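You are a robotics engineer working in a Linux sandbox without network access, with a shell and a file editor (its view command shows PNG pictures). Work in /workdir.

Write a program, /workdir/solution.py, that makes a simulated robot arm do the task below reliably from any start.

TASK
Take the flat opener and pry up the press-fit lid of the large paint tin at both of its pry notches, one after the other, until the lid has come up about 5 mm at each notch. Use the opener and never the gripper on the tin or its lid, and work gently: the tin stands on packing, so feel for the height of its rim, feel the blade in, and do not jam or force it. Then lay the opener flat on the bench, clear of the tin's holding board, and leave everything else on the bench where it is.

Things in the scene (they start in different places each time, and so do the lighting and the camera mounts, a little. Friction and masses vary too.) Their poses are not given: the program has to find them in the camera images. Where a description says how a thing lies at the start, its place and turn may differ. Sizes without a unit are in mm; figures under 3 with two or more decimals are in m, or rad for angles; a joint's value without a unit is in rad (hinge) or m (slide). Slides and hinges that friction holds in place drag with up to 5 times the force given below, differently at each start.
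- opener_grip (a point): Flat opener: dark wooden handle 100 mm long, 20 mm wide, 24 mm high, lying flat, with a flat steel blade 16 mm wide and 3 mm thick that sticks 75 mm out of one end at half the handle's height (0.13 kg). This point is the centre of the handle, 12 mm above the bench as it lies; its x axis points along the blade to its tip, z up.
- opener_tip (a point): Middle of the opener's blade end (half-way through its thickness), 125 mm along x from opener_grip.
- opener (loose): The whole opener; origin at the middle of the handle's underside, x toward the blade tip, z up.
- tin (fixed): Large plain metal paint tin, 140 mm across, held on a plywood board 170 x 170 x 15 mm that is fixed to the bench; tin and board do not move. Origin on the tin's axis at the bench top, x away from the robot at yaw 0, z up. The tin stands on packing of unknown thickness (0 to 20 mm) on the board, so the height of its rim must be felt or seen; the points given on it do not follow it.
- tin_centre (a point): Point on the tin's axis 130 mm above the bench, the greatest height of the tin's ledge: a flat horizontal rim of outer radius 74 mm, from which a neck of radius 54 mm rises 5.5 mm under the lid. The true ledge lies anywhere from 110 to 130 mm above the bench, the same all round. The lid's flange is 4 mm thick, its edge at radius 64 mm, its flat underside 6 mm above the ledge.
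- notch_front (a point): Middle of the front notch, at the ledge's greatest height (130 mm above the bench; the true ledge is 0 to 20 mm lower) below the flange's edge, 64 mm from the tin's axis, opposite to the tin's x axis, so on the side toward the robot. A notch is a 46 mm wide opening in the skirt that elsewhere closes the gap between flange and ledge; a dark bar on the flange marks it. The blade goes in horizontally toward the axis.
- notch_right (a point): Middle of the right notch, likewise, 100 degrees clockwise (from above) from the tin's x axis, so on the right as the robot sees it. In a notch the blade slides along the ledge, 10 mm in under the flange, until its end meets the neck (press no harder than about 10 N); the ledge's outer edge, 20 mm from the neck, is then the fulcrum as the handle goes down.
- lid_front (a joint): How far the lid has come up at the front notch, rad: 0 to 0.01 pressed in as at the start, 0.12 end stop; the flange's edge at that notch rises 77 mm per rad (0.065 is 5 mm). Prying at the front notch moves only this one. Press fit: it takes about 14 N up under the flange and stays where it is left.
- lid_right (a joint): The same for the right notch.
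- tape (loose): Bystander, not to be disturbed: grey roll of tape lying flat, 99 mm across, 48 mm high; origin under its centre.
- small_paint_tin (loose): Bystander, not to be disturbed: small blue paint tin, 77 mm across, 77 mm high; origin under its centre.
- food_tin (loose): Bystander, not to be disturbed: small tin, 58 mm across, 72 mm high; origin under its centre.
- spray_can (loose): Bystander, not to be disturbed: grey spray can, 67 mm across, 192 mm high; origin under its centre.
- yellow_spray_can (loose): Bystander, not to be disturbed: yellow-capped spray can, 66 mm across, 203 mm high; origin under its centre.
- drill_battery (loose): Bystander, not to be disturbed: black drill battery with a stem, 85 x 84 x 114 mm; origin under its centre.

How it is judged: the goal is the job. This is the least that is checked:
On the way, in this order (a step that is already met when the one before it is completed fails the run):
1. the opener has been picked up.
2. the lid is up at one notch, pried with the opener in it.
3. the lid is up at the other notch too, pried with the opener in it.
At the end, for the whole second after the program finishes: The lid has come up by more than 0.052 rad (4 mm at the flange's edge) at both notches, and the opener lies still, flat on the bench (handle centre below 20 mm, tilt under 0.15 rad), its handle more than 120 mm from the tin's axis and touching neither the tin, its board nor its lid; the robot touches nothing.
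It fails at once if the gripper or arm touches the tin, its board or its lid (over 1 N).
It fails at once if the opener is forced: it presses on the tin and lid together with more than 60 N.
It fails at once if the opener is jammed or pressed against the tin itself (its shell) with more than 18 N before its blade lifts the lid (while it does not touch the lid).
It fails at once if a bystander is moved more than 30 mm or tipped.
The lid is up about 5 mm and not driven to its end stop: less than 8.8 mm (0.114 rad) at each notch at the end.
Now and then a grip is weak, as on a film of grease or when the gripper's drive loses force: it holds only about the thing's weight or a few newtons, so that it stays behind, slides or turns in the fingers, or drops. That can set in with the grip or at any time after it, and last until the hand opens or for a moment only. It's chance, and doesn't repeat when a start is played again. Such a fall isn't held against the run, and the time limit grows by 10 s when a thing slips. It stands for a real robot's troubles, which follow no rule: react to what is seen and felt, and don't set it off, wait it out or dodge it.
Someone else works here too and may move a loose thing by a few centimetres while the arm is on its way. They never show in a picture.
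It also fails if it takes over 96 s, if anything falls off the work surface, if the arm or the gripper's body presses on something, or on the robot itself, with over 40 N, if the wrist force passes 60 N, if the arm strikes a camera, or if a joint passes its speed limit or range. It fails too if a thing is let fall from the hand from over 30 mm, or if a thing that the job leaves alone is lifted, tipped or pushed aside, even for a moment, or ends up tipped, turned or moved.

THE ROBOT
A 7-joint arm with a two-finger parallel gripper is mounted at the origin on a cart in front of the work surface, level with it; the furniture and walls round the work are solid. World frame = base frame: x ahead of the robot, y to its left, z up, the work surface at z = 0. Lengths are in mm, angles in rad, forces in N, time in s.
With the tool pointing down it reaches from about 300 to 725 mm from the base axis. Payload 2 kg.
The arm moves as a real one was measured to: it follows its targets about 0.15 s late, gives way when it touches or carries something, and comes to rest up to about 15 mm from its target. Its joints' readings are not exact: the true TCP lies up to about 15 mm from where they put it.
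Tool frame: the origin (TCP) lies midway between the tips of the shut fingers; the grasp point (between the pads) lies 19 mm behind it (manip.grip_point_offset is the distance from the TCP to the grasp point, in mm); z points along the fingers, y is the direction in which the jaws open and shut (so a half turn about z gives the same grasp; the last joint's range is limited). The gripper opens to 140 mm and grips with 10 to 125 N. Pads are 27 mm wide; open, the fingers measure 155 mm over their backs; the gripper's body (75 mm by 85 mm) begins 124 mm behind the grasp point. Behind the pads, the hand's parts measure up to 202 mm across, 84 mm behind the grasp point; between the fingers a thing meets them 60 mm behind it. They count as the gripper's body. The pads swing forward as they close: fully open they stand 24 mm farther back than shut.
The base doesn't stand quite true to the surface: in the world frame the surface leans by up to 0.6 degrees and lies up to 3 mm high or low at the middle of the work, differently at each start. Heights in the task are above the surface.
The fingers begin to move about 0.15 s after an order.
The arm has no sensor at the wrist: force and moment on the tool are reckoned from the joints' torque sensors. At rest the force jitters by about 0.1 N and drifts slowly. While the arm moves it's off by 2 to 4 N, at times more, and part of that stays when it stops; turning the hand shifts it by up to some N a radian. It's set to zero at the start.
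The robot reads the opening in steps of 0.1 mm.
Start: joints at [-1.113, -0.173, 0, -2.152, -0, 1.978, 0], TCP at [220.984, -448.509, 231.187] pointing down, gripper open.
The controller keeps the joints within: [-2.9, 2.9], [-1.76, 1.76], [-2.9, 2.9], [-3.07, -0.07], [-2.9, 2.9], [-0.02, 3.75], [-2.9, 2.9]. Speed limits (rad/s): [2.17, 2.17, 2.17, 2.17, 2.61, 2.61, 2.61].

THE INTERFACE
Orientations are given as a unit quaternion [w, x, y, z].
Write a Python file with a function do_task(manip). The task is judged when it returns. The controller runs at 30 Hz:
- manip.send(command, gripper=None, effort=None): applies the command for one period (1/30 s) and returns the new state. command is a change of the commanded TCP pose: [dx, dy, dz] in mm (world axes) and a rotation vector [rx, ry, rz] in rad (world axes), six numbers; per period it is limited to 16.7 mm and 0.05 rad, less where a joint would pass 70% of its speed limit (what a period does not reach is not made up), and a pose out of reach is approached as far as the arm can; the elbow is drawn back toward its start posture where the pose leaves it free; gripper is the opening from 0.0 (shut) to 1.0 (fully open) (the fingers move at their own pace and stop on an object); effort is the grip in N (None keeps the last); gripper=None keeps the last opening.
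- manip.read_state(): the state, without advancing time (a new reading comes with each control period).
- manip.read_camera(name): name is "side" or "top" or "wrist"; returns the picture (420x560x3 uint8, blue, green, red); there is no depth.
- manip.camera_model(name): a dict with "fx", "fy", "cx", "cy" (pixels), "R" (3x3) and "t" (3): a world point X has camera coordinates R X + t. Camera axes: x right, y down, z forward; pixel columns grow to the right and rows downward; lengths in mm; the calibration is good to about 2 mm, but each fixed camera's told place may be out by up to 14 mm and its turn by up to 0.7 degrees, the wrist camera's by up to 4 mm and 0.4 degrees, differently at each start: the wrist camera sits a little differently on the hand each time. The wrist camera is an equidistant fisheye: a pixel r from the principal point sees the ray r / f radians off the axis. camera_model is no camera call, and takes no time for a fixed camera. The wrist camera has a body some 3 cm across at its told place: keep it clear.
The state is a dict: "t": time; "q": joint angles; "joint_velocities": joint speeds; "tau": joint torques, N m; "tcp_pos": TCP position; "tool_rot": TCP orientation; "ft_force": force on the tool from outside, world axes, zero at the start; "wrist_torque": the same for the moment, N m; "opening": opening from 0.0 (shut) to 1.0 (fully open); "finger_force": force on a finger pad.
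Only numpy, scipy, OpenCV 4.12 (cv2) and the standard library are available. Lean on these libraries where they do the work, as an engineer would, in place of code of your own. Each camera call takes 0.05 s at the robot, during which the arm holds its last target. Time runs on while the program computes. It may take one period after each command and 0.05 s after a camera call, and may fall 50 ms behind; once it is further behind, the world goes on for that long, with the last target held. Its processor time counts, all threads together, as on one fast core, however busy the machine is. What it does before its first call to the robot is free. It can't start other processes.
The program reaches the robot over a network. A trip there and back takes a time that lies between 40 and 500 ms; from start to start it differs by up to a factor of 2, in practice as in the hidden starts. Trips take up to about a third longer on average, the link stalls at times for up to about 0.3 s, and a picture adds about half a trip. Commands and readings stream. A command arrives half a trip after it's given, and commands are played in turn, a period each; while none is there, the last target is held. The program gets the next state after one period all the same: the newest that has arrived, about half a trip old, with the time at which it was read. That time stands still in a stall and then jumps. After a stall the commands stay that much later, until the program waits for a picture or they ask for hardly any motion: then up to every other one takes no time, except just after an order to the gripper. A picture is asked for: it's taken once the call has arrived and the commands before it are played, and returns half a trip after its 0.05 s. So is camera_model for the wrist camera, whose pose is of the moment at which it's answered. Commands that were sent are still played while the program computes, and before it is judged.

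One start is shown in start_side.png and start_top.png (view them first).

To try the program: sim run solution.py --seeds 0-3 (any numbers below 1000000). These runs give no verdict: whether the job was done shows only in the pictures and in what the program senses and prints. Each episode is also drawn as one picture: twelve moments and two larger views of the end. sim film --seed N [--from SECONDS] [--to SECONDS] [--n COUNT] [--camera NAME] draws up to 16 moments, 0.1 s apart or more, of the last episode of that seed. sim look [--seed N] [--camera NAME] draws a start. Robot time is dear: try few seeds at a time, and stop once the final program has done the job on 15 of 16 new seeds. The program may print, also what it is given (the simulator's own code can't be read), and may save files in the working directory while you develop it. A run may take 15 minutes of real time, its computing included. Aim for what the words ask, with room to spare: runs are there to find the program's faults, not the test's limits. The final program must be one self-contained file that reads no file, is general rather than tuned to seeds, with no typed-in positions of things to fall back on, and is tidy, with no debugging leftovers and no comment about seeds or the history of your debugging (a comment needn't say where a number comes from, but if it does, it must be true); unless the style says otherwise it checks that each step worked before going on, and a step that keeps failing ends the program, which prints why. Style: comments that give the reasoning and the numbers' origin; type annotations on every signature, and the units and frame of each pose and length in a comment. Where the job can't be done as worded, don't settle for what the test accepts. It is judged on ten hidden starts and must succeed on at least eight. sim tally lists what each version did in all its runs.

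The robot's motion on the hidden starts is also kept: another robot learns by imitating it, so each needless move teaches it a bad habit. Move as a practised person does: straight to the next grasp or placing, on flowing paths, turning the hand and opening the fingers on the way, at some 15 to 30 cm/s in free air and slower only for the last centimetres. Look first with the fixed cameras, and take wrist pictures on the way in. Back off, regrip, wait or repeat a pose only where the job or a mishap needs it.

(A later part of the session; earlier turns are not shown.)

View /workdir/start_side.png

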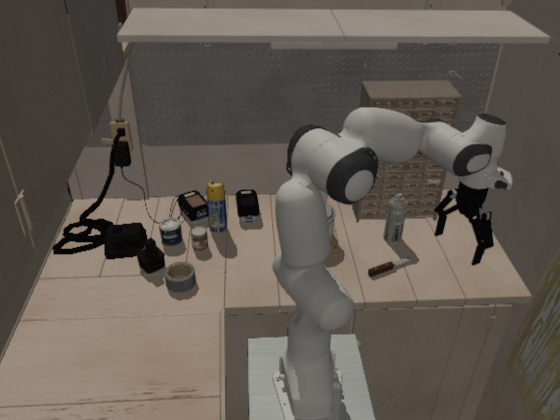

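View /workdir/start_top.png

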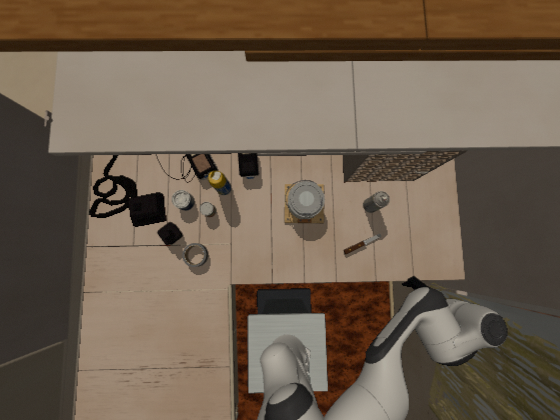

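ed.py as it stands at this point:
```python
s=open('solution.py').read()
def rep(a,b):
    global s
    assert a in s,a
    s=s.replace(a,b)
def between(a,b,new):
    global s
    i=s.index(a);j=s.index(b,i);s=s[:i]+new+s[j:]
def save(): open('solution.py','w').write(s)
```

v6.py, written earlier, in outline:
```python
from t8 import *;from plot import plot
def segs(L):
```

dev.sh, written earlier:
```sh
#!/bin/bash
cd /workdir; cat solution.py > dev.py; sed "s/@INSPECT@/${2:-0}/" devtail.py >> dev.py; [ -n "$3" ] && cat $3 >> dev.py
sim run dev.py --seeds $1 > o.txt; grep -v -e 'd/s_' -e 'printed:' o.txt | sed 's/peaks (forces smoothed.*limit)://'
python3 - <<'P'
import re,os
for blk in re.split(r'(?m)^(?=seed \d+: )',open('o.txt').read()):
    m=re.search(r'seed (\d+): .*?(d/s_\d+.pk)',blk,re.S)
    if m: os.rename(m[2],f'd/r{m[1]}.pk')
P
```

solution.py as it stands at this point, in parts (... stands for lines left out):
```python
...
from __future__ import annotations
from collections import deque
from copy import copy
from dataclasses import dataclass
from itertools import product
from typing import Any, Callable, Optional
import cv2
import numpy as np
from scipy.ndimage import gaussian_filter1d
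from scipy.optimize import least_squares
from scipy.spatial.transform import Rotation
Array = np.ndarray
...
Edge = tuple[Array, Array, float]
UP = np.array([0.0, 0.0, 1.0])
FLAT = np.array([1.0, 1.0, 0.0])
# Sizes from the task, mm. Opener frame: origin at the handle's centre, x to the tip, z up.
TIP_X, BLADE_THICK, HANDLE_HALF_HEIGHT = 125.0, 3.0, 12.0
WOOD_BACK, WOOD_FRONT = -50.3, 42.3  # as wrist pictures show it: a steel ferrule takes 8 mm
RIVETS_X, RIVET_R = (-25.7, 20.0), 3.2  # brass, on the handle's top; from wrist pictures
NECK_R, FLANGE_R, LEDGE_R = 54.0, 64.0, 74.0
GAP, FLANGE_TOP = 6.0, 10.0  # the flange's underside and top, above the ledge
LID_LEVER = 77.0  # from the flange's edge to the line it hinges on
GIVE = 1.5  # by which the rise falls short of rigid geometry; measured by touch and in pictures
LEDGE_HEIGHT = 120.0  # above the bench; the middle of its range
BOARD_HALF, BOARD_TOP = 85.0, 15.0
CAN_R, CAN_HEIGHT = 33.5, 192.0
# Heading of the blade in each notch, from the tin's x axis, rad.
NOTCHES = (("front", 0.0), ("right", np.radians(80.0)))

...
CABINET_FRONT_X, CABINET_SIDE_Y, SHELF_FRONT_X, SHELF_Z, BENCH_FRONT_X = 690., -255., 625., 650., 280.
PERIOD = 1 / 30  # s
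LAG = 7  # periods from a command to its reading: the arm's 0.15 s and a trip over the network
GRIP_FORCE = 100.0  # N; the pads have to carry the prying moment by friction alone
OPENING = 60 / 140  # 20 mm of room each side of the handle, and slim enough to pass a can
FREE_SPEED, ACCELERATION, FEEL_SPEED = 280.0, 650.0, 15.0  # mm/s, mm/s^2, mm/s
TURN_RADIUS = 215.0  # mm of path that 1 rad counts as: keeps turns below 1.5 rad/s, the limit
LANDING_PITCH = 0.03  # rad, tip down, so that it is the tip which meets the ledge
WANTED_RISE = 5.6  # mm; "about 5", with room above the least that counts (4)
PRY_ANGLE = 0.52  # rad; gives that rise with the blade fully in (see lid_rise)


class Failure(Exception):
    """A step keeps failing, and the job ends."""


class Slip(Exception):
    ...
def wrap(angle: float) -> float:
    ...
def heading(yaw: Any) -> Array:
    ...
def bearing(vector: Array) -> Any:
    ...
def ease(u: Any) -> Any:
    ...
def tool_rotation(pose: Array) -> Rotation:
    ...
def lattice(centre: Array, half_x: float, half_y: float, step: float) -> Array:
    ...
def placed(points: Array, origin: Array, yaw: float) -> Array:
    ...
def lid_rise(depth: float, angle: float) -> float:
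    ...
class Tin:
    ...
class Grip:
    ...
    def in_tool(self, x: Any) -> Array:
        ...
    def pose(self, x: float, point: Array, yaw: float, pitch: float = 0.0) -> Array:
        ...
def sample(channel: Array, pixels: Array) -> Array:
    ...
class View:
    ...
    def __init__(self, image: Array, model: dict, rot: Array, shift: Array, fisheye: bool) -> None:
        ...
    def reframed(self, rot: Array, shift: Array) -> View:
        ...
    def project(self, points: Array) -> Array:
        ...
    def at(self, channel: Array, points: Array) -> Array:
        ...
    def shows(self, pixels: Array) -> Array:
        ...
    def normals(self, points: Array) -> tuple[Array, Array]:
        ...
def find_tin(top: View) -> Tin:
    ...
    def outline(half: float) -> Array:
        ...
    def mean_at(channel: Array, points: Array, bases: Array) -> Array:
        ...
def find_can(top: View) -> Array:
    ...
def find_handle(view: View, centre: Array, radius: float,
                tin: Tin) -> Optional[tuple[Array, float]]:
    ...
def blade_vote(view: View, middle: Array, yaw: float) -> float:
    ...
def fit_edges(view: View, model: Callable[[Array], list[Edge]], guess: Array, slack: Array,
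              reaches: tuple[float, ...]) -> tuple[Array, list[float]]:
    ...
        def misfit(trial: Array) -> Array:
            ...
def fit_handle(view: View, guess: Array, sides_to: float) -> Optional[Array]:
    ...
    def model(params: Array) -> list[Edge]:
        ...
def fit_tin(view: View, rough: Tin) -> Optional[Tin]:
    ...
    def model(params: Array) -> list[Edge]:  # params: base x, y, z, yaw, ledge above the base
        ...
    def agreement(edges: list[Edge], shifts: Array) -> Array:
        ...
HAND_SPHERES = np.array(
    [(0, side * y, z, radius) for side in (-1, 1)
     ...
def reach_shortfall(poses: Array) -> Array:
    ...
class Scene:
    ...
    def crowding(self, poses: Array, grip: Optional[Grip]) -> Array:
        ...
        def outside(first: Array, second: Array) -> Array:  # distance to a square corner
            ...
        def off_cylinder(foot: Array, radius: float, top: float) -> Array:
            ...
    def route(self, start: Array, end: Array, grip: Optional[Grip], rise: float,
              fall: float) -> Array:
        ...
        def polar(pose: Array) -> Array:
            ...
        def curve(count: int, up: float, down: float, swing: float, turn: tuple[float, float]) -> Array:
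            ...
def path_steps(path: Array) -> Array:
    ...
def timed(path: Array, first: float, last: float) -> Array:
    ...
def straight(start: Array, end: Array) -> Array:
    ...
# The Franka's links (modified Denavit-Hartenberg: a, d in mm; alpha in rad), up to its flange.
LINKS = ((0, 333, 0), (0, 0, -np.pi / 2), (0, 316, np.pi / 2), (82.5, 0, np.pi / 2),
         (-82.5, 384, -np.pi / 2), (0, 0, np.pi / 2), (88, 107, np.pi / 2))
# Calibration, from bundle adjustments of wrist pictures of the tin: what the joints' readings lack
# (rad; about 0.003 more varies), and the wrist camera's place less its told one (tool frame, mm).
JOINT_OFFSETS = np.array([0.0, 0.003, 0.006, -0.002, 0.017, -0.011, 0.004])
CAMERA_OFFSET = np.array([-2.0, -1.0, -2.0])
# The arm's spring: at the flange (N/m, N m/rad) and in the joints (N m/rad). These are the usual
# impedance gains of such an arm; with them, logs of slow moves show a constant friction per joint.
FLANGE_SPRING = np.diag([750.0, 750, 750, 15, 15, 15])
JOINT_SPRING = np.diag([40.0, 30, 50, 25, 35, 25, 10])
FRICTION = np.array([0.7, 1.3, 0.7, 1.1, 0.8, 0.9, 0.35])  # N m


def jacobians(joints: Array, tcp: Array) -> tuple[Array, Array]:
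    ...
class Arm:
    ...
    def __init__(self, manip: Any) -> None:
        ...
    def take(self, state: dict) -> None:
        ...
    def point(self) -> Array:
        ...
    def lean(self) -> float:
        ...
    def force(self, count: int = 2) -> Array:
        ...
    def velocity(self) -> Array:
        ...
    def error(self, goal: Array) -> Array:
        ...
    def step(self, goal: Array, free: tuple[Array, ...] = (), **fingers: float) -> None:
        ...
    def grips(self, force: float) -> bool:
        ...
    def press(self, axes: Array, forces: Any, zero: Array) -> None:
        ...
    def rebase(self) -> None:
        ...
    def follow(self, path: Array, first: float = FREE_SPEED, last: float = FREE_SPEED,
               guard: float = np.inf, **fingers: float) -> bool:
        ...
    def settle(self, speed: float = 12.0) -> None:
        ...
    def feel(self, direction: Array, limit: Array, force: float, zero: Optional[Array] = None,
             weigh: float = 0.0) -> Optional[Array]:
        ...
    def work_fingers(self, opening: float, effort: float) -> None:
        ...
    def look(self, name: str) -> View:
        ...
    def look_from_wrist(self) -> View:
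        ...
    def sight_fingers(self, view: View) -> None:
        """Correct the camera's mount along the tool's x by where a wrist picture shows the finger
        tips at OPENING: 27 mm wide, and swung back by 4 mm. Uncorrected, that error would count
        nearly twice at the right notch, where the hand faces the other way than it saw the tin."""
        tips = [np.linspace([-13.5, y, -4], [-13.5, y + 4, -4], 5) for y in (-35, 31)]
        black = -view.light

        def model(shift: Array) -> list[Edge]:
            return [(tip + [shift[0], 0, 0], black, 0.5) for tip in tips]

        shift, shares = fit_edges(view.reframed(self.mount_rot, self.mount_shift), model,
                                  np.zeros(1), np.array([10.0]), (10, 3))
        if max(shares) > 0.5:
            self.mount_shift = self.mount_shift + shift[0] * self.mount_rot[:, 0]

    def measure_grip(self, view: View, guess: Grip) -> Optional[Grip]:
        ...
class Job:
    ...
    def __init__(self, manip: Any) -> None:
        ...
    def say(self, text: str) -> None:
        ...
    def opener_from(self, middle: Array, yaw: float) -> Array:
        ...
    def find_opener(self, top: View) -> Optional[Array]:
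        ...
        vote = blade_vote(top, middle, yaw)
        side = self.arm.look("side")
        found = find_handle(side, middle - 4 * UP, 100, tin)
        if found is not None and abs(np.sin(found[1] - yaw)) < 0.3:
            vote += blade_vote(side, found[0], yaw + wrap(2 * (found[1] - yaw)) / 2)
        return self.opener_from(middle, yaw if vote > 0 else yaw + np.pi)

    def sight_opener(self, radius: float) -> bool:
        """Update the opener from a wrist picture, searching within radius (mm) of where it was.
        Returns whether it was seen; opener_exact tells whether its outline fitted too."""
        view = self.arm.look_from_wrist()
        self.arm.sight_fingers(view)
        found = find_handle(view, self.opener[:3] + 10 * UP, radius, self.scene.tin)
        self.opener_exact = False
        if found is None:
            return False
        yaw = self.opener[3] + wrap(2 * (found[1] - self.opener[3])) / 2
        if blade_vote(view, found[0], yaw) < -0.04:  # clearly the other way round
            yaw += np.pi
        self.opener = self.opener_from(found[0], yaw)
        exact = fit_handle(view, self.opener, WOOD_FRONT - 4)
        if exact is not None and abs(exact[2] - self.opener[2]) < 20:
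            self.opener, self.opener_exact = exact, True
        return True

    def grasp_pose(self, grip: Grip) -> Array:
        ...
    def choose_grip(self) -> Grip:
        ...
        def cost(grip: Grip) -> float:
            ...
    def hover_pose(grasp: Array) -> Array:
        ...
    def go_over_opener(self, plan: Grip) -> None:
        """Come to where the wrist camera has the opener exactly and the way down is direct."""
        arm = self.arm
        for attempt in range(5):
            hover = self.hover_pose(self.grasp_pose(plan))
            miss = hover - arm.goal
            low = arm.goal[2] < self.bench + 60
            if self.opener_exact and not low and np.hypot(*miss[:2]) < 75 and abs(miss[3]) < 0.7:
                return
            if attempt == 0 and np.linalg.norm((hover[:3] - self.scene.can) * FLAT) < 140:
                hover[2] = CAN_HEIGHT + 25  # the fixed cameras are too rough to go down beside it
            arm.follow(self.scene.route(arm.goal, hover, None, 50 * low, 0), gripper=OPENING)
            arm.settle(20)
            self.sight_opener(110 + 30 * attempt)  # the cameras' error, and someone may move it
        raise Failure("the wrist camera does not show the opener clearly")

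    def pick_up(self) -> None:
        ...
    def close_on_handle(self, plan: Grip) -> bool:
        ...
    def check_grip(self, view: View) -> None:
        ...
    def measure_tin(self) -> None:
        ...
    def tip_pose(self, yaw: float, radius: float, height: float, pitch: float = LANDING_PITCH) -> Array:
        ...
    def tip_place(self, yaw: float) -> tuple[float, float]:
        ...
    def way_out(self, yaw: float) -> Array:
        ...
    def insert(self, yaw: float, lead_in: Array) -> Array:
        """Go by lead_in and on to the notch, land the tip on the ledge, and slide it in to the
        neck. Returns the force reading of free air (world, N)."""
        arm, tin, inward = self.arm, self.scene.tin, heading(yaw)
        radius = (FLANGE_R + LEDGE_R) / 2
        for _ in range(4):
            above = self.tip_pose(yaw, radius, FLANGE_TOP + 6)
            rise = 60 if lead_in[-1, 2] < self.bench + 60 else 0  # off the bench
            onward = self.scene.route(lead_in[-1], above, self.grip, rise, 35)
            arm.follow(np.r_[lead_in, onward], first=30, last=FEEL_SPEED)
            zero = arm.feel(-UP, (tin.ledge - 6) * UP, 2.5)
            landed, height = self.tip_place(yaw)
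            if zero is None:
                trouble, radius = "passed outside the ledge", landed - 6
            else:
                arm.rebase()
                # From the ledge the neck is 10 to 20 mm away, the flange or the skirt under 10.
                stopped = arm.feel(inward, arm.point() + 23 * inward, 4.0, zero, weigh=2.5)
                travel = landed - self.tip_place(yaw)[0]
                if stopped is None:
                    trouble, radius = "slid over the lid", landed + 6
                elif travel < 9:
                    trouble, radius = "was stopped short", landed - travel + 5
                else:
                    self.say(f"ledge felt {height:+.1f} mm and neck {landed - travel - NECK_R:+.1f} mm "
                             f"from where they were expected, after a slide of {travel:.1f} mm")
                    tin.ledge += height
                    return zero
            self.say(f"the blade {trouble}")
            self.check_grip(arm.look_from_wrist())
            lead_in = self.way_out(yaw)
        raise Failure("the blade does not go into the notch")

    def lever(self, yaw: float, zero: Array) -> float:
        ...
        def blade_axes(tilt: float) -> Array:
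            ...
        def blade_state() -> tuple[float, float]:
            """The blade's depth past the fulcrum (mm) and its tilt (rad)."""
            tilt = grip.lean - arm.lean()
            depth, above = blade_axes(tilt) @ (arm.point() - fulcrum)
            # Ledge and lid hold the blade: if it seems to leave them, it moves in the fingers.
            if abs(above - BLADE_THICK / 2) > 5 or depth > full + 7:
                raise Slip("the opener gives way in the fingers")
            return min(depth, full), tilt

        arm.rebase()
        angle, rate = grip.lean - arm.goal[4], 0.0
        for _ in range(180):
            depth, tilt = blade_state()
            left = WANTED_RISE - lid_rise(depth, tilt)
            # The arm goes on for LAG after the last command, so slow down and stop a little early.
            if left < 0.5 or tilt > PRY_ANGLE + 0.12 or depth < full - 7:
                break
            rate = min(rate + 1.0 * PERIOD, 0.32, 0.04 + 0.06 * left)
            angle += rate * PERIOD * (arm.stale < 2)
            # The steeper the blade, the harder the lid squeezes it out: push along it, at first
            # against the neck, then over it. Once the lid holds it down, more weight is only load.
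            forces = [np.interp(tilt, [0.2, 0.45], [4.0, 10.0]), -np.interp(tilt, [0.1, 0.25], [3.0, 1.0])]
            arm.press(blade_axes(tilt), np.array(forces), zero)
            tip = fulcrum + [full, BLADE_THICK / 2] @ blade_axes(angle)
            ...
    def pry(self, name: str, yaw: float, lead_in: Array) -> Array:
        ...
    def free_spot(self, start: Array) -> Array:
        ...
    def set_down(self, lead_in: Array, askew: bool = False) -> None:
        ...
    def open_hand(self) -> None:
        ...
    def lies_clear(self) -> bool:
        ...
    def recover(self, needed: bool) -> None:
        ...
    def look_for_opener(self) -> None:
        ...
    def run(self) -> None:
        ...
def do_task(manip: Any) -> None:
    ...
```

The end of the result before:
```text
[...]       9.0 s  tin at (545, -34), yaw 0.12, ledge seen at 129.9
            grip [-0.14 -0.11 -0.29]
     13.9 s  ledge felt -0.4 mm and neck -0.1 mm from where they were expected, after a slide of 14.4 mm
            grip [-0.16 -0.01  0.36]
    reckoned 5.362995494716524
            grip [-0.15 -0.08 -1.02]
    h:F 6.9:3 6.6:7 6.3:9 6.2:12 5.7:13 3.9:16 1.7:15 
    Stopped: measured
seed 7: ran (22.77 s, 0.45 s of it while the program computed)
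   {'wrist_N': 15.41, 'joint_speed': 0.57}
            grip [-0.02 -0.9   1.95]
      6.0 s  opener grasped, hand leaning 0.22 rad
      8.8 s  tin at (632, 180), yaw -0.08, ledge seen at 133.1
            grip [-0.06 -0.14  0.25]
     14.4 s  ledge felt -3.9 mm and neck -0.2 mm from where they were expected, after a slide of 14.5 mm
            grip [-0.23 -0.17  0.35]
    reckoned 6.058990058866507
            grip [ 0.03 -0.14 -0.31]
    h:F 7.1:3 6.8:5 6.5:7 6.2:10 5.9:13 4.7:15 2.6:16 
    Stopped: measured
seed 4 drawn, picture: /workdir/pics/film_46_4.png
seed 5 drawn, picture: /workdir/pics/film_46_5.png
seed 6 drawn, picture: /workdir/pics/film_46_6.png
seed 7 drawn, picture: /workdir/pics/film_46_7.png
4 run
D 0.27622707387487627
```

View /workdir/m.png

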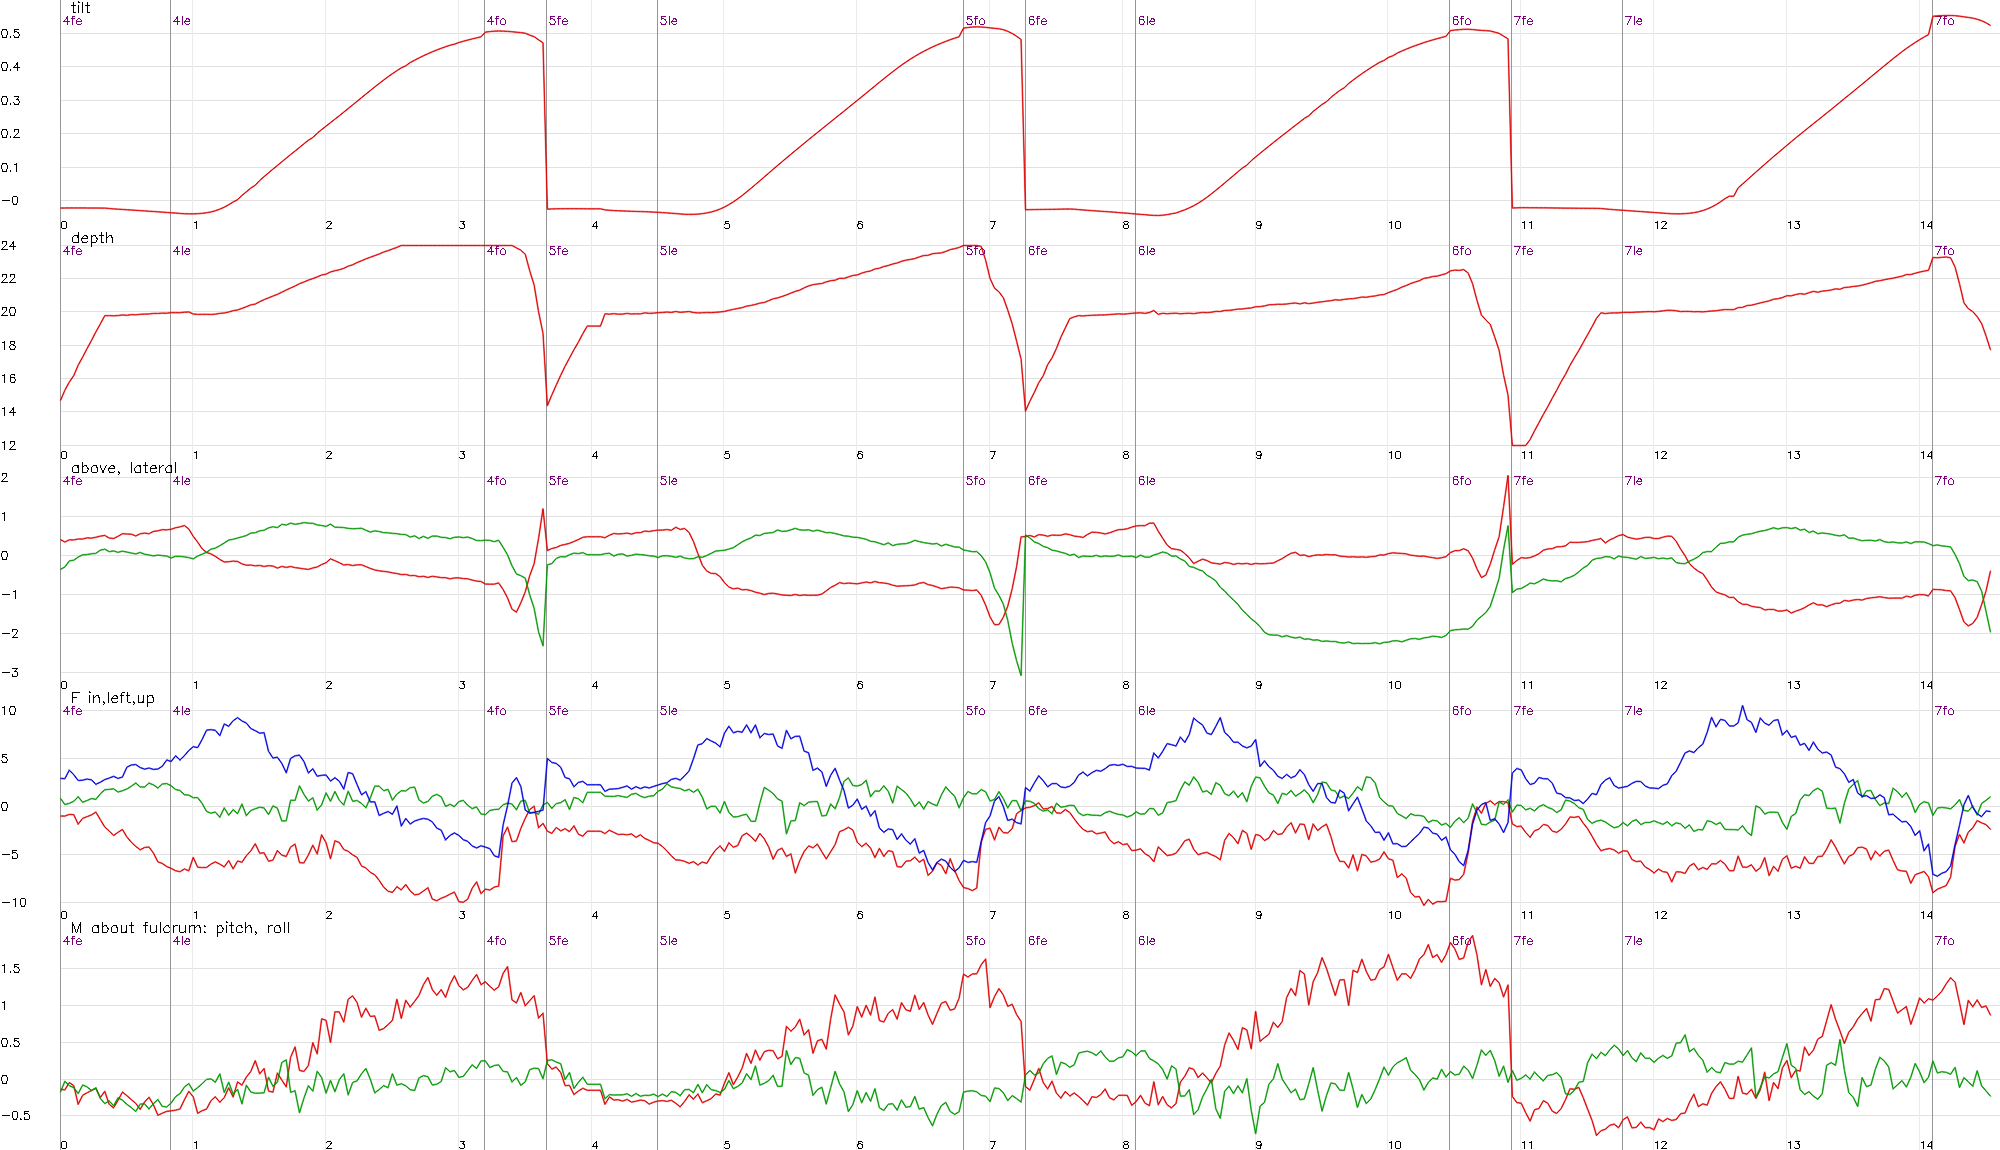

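```bash
cd /workdir; python3 - <<'E'
from ed import *
between("            # The steeper the blade","            tip = fulcrum +",'''            # The steeper the blade, the harder the lid squeezes it out, so the harder the push.
            arm.press(blade_axes(tilt), np.array([np.interp(tilt, [0.2, 0.42], [4.0, 8.0]), -1.5]), zero)
''')
rep("return min(depth, full), tilt","return min(depth, full / np.cos(tilt)), tilt  # no deeper than the neck lets it")
rep("GIVE = 1.5 ","GIVE = 2.3 ")
rep("tip = fulcrum + [full, BLADE","tip = fulcrum + [full / np.cos(angle), BLADE")
rep("depth > full + 7","depth > full + 9")
save()
E
cat > touch.py <<'E'
_pry=Job.pry
def _top(s,yaw,lead):
    a=s.arm;a.follow(np.r_[lead,s.scene.route(lead[-1],s.tip_pose(yaw,58,26),s.grip,0,35)],first=30,last=15);a.feel(-UP,(s.scene.tin.ledge)*UP,2.5);r,h=s.tip_place(yaw);return h,s.way_out(yaw)
def _pry2(s,name,yaw,lead):
    lead=_pry(s,name,yaw,lead);z1,lead=_top(s,yaw,lead);print('   TOUCH %.2f'%(z1-10));return lead
Job.pry=_pry2
E
./dev.sh 5,6,7,9 1 touch.py | grep -v ' grip \['; python3 gt.py 5,6,7,9
```

View /workdir/m.png

```text
seed 5: ran (38.36 s, 0.33 s of it while the program computed)
   {'wrist_N': 8.44, 'joint_speed': 0.57}
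      6.0 s  opener grasped, hand leaning 0.21 rad
      9.5 s  tin at (642, 80), yaw -0.09, ledge seen at 111.2
     14.5 s  ledge felt -1.9 mm and neck +0.4 mm from where they were expected, after a slide of 14.0 mm
     17.0 s  front notch: lid up 6.2 mm
       TOUCH 5.00
     25.3 s  ledge felt -0.6 mm and neck +1.8 mm from where they were expected, after a slide of 12.7 mm
     27.5 s  right notch: lid up 5.5 mm
       TOUCH 4.38
     34.1 s  the opener lies on the bench: done
seed 6: ran (40.12 s, 0.29 s of it while the program computed)
   {'wrist_N': 10.6, 'joint_speed': 0.42}
      5.8 s  the grip is weak
      7.1 s  opener grasped, hand leaning 0.29 rad
     10.2 s  tin at (545, -34), yaw 0.12, ledge seen at 129.9
     15.2 s  ledge felt -0.4 mm and neck +0.0 mm from where they were expected, after a slide of 14.2 mm
     17.8 s  front notch: lid up 5.6 mm
       TOUCH 6.13
     26.0 s  ledge felt +0.0 mm and neck +3.2 mm from where they were expected, after a slide of 10.8 mm
     28.7 s  right notch: lid up 6.5 mm
       TOUCH 5.68
     35.8 s  the opener lies on the bench: done
seed 7: ran (38.5 s, 0.26 s of it while the program computed)
   {'wrist_N': 9.44, 'joint_speed': 0.43}
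      5.8 s  opener grasped, hand leaning 0.22 rad
      8.6 s  tin at (632, 180), yaw -0.08, ledge seen at 133.1
     14.2 s  ledge felt -3.9 mm and neck -0.3 mm from where they were expected, after a slide of 14.6 mm
     16.9 s  front notch: lid up 7.0 mm
       TOUCH 5.56
     25.3 s  ledge felt -0.8 mm and neck +1.7 mm from where they were expected, after a slide of 12.9 mm
     27.6 s  right notch: lid up 5.6 mm
       TOUCH 5.56
     34.2 s  the opener lies on the bench: done
seed 9: ran (44.03 s, 0.58 s of it while the program computed)
   {'wrist_N': 9.18, 'joint_speed': 0.44}; upsets: ['opener was moved 22 mm at 3.7 s']
            grip None
      5.3 s  the handle is not where it should be
     10.2 s  opener grasped, hand leaning 0.21 rad
     13.3 s  tin at (565, 84), yaw 0.37, ledge seen at 112.3
     18.7 s  ledge felt -1.7 mm and neck +0.1 mm from where they were expected, after a slide of 13.3 mm
     20.9 s  front notch: lid up 5.7 mm
       TOUCH 4.88
     29.4 s  ledge felt +0.1 mm and neck +3.2 mm from where they were expected, after a slide of 12.1 mm
     31.8 s  right notch: lid up 5.9 mm
       TOUCH 4.85
     39.6 s  the opener lies on the bench: done
seed 5 drawn, picture: /workdir/pics/film_50_5.png
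seed 6 drawn, picture: /workdir/pics/film_50_6.png
seed 7 drawn, picture: /workdir/pics/film_50_7.png
seed 9 drawn, picture: /workdir/pics/film_50_9.png
4 run
5  measure_tin [ 1.02 -0.    0.17] [0.78 0.85 0.7  1.  ] do_task [5.77 4.22 2.9 ] [0.85 0.93 0.78 1.  ] lidN,maxF [[92.0, 10.7], [114.0, 10.3]]
6  measure_tin [0.22 0.43 0.21] [0.97 0.97 0.85 0.97] do_task [6.57 6.66 3.66] [0.88 1.   0.82 1.  ] lidN,maxF [[125.0, 9.6], [126.0, 11.8]]
7  measure_tin [-0.56 -0.44 -0.14] [0.78 0.82 0.88 1.  ] do_task [5.55 4.22 2.68] [0.68 0.95 0.8  1.  ] lidN,maxF [[82.0, 9.2], [99.0, 10.9]]
9  measure_tin [0.56 0.3  0.34] [0.9  0.85 0.82 1.  ] do_task [6.16 5.2  3.27] [0.9  0.93 0.8  1.  ] lidN,maxF [[113.0, 10.7], [93.0, 10.4]]
```

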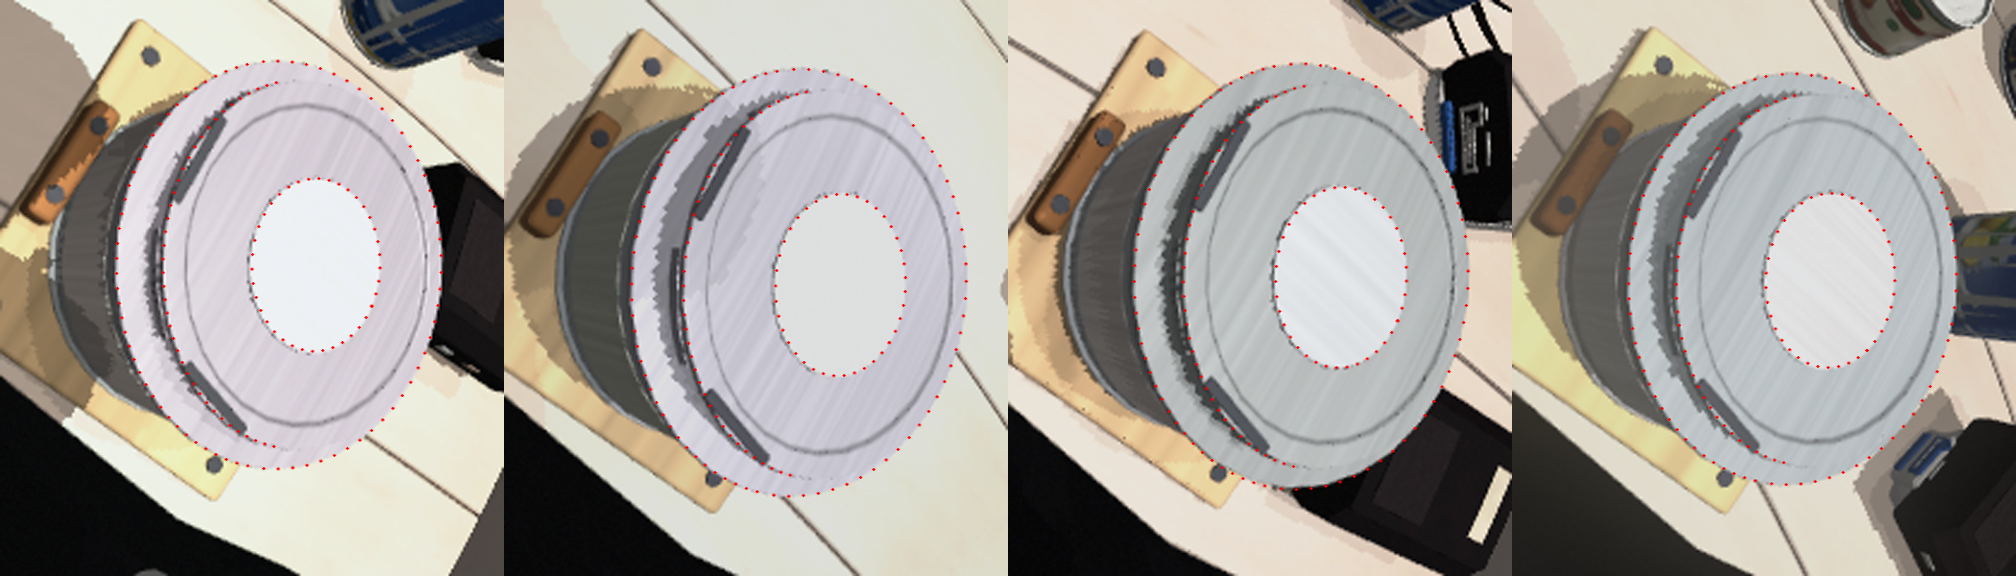

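```bash
cd /workdir; python3 - <<'E'
from ed import *
rep("GIVE = 2.3 ","GIVE = 2.9 ")
rep("WANTED_RISE = 5.6","WANTED_RISE = 5.7")
rep("PRY_ANGLE = 0.52","PRY_ANGLE = 0.5")
between("            # The arm goes on for LAG","            # The steeper the blade",'''            if left < 0.3 or tilt > PRY_ANGLE + 0.12 or depth < full - 6:
                break
            # The arm follows late, so only creep on once the command is past the angle that is
            # still needed (the lid rises some 25 mm per rad).
            ahead = angle - tilt - left / 25
            rate = min(rate + 1.0 * PERIOD, np.interp(ahead, [-0.05, 0.02], [0.32, 0.03]))
            angle += rate * PERIOD * (arm.stale < 2)
''')
rep("(tin.ledge - 6) * UP","(tin.ledge - 8) * UP")
rep("np.linspace([-13.5, y, -4], [-13.5, y + 4, -4], 5) for y in (-35, 31)]","np.linspace([FINGER_EDGE_X, y, -4], [FINGER_EDGE_X, y + 4, -4], 5) for y in (-35, 31)]")
rep("tips at OPENING: 27 mm wide, and swung back by 4 mm. Uncorrected","tips at OPENING, where they have swung back by 4 mm. Uncorrected")
rep("# The arm's spring:","FINGER_EDGE_X = -12.2  # tool frame, mm; adjusted until sight and touch agreed at both notches\n# The arm's spring:")
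save()
E
./dev.sh 100-105 1 | grep -v -e ' grip \[' -e drawn; python3 gt.py 100,101,102,103,104,105
cat > v8.py <<'E'
from v6 import *
o=[]
for s in sys.argv[1].split(','):
    L,P,J=pickle.load(open(f'd/r{s}.pk','rb'));T=Tin(**J['tin']);top=[p for p in P if p[0]=='top'][0];can=find_can(View(top[1],top[2],top[2]['R'],top[2]['t'],False))
    e=[p for p in P if p[4]=='sight_opener'][-1][3]['t'];L=[l for l in L if l['t']<=e]
    im=np.full((640,640,3),255,np.uint8);f=lambda p:(int(220-p[1]*.75),int(560-p[0]*.75+20))
    cv2.circle(im,f(T.base),55,(0,0,0));cv2.circle(im,f(can),25,(0,0,0));cv2.rectangle(im,f([690,-255]),f([800,-560]),(0,0,0))
    p=np.array([true(l)[0] for l in L]);t=np.array([l['t'] for l in L])
    for i in range(len(L)-1):
        c=tuple(int(x) for x in cv2.applyColorMap(np.uint8([[255*i/len(L)]]),cv2.COLORMAP_TURBO)[0,0]);cv2.line(im,f(p[i]),f(p[i+1]),c,2)
        if i%12==0:cv2.line(im,f(p[i]),f(p[i]+30*heading(L[i]['goal'][3])),(150,150,150))
        X=lambda k:int(t[k]/t[-1]*635)
        cv2.line(im,(X(i),int(635-p[i,2]*.7)),(X(i+1),int(635-p[i+1,2]*.7)),c,2)
    v=np.linalg.norm(p[3:]-p[:-3],axis=1)/np.maximum(t[3:]-t[:-3],.1);cv2.polylines(im,[np.c_[t[3:]/t[-1]*635,635-v*.4].astype(np.int32)],False,(0,0,0));cv2.putText(im,f'{s} {t[-1]:.0f}s vmax {v.max():.0f} q7 {max(abs(l["q"][6]) for l in L):.2f} q4 {min(l["q"][3] for l in L):.2f}',(5,20),0,.6,(0,0,0));o.append(im)
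while len(o)%3:o.append(o[0]*0)
cv2.imwrite('m2.png',np.vstack([np.hstack(o[i:i+3]) for i in range(0,len(o),3)]))
E
python3 v8.py 100,101,102,103,104,105
```

View /workdir/m2.png

```text
seed 100: ran (33.3 s, 0.63 s of it while the program computed)
   {'wrist_N': 9.23, 'joint_speed': 0.47}
      5.9 s  opener grasped, hand leaning 0.22 rad
      8.5 s  tin at (645, 55), yaw -0.18, ledge seen at 125.9
     13.3 s  ledge felt -1.3 mm and neck +0.1 mm from where they were expected, after a slide of 13.9 mm
     15.9 s  front notch: lid up 5.7 mm
     22.1 s  ledge felt -0.1 mm and neck +0.1 mm from where they were expected, after a slide of 14.9 mm
     24.5 s  right notch: lid up 5.7 mm
     29.0 s  the opener lies on the bench: done
seed 101: ran (31.97 s, 0.95 s of it while the program computed)
   {'wrist_N': 9.58, 'joint_speed': 0.43}
      5.0 s  opener grasped, hand leaning 0.30 rad
      7.2 s  tin at (550, -72), yaw -0.33, ledge seen at 131.1
     12.7 s  ledge felt -4.0 mm and neck -0.6 mm from where they were expected, after a slide of 14.8 mm
     15.1 s  front notch: lid up 5.6 mm
     21.0 s  ledge felt +1.3 mm and neck +0.2 mm from where they were expected, after a slide of 15.0 mm
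     23.2 s  right notch: lid up 5.7 mm
     27.5 s  the opener lies on the bench: done
seed 102: ran (31.52 s, 0.61 s of it while the program computed)
   {'wrist_N': 8.2, 'joint_speed': 0.45}; upsets: ['opener was moved 26 mm at 1.7 s']
      5.1 s  opener grasped, hand leaning 0.29 rad
      7.8 s  tin at (546, 18), yaw -0.08, ledge seen at 127.1
     12.6 s  ledge felt -2.2 mm and neck +0.0 mm from where they were expected, after a slide of 14.6 mm
     14.9 s  front notch: lid up 5.9 mm
     20.7 s  ledge felt +0.0 mm and neck -0.3 mm from where they were expected, after a slide of 15.4 mm
     23.0 s  right notch: lid up 5.9 mm
     27.3 s  the opener lies on the bench: done
seed 103: ran (33.62 s, 0.84 s of it while the program computed)
   {'wrist_N': 10.03, 'joint_speed': 0.46}; upsets: ['opener was moved 18 mm at 2.0 s']
      6.3 s  opener grasped, hand leaning 0.21 rad
      9.2 s  tin at (641, -29), yaw -0.21, ledge seen at 124.4
     14.0 s  ledge felt -2.5 mm and neck +0.2 mm from where they were expected, after a slide of 14.4 mm
     16.5 s  front notch: lid up 5.7 mm
     22.4 s  ledge felt +0.3 mm and neck -0.4 mm from where they were expected, after a slide of 15.5 mm
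     25.2 s  right notch: lid up 5.7 mm
     29.4 s  the opener lies on the bench: done
seed 104: ran (32.36 s, 0.33 s of it while the program computed)
   {'wrist_N': 9.62, 'joint_speed': 0.44}
      5.3 s  opener grasped, hand leaning 0.22 rad
      7.8 s  tin at (643, -47), yaw -0.21, ledge seen at 119.7
     13.0 s  ledge felt -2.1 mm and neck -0.2 mm from where they were expected, after a slide of 13.8 mm
     15.4 s  front notch: lid up 5.5 mm
     21.5 s  ledge felt +0.2 mm and neck -0.1 mm from where they were expected, after a slide of 15.1 mm
     24.1 s  right notch: lid up 5.6 mm
     28.2 s  the opener lies on the bench: done
seed 105: ran (34.98 s, 0.31 s of it while the program computed)
   {'wrist_N': 9.13, 'joint_speed': 0.51}; upsets: ['opener was moved 29 mm at 3.1 s']
      6.2 s  opener grasped, hand leaning 0.21 rad
     10.0 s  tin at (591, 20), yaw -0.30, ledge seen at 127.3
     14.8 s  ledge felt -0.6 mm and neck -1.0 mm from where they were expected, after a slide of 14.9 mm
     17.7 s  front notch: lid up 5.7 mm
     23.6 s  ledge felt +0.2 mm and neck +0.8 mm from where they were expected, after a slide of 14.3 mm
     26.3 s  right notch: lid up 5.9 mm
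     30.8 s  the opener lies on the bench: done
6 run
100  measure_tin [0.35 0.37 0.35] [0.82 0.85 0.95 1.  ] do_task [5.57 5.51 3.1 ] [0.88 0.95 0.93 1.  ] lidN,maxF [[121.0, 8.0], [115.0, 10.9]]
101  measure_tin [-0.62  0.54 -0.06] [0.8  0.97 0.68 1.  ] do_task [4.62 6.35 3.04] [0.78 0.93 0.8  1.  ] lidN,maxF [[121.0, 9.3], [134.0, 9.8]]
102  measure_tin [-0.56 -1.08 -0.24] [0.8  0.97 0.9  1.  ] do_task [4.95 4.27 2.76] [0.72 1.   0.85 0.97] lidN,maxF [[117.0, 9.2], [124.0, 6.7]]
103  measure_tin [-0.62  0.07 -0.03] [0.65 0.93 0.75 1.  ] do_task [4.55 5.23 2.78] [0.75 1.   0.85 1.  ] lidN,maxF [[123.0, 8.3], [129.0, 10.2]]
104  measure_tin [ 0.32 -0.81 -0.05] [0.85 1.   0.88 1.  ] do_task [5.49 4.54 3.  ] [0.85 1.   0.78 1.  ] lidN,maxF [[129.0, 9.6], [120.0, 11.4]]
105  measure_tin [0.38 0.14 0.21] [0.82 0.95 0.85 1.  ] do_task [5.77 5.45 3.2 ] [0.85 0.97 1.   1.  ] lidN,maxF [[68.0, 11.5], [63.0, 10.5]]
```

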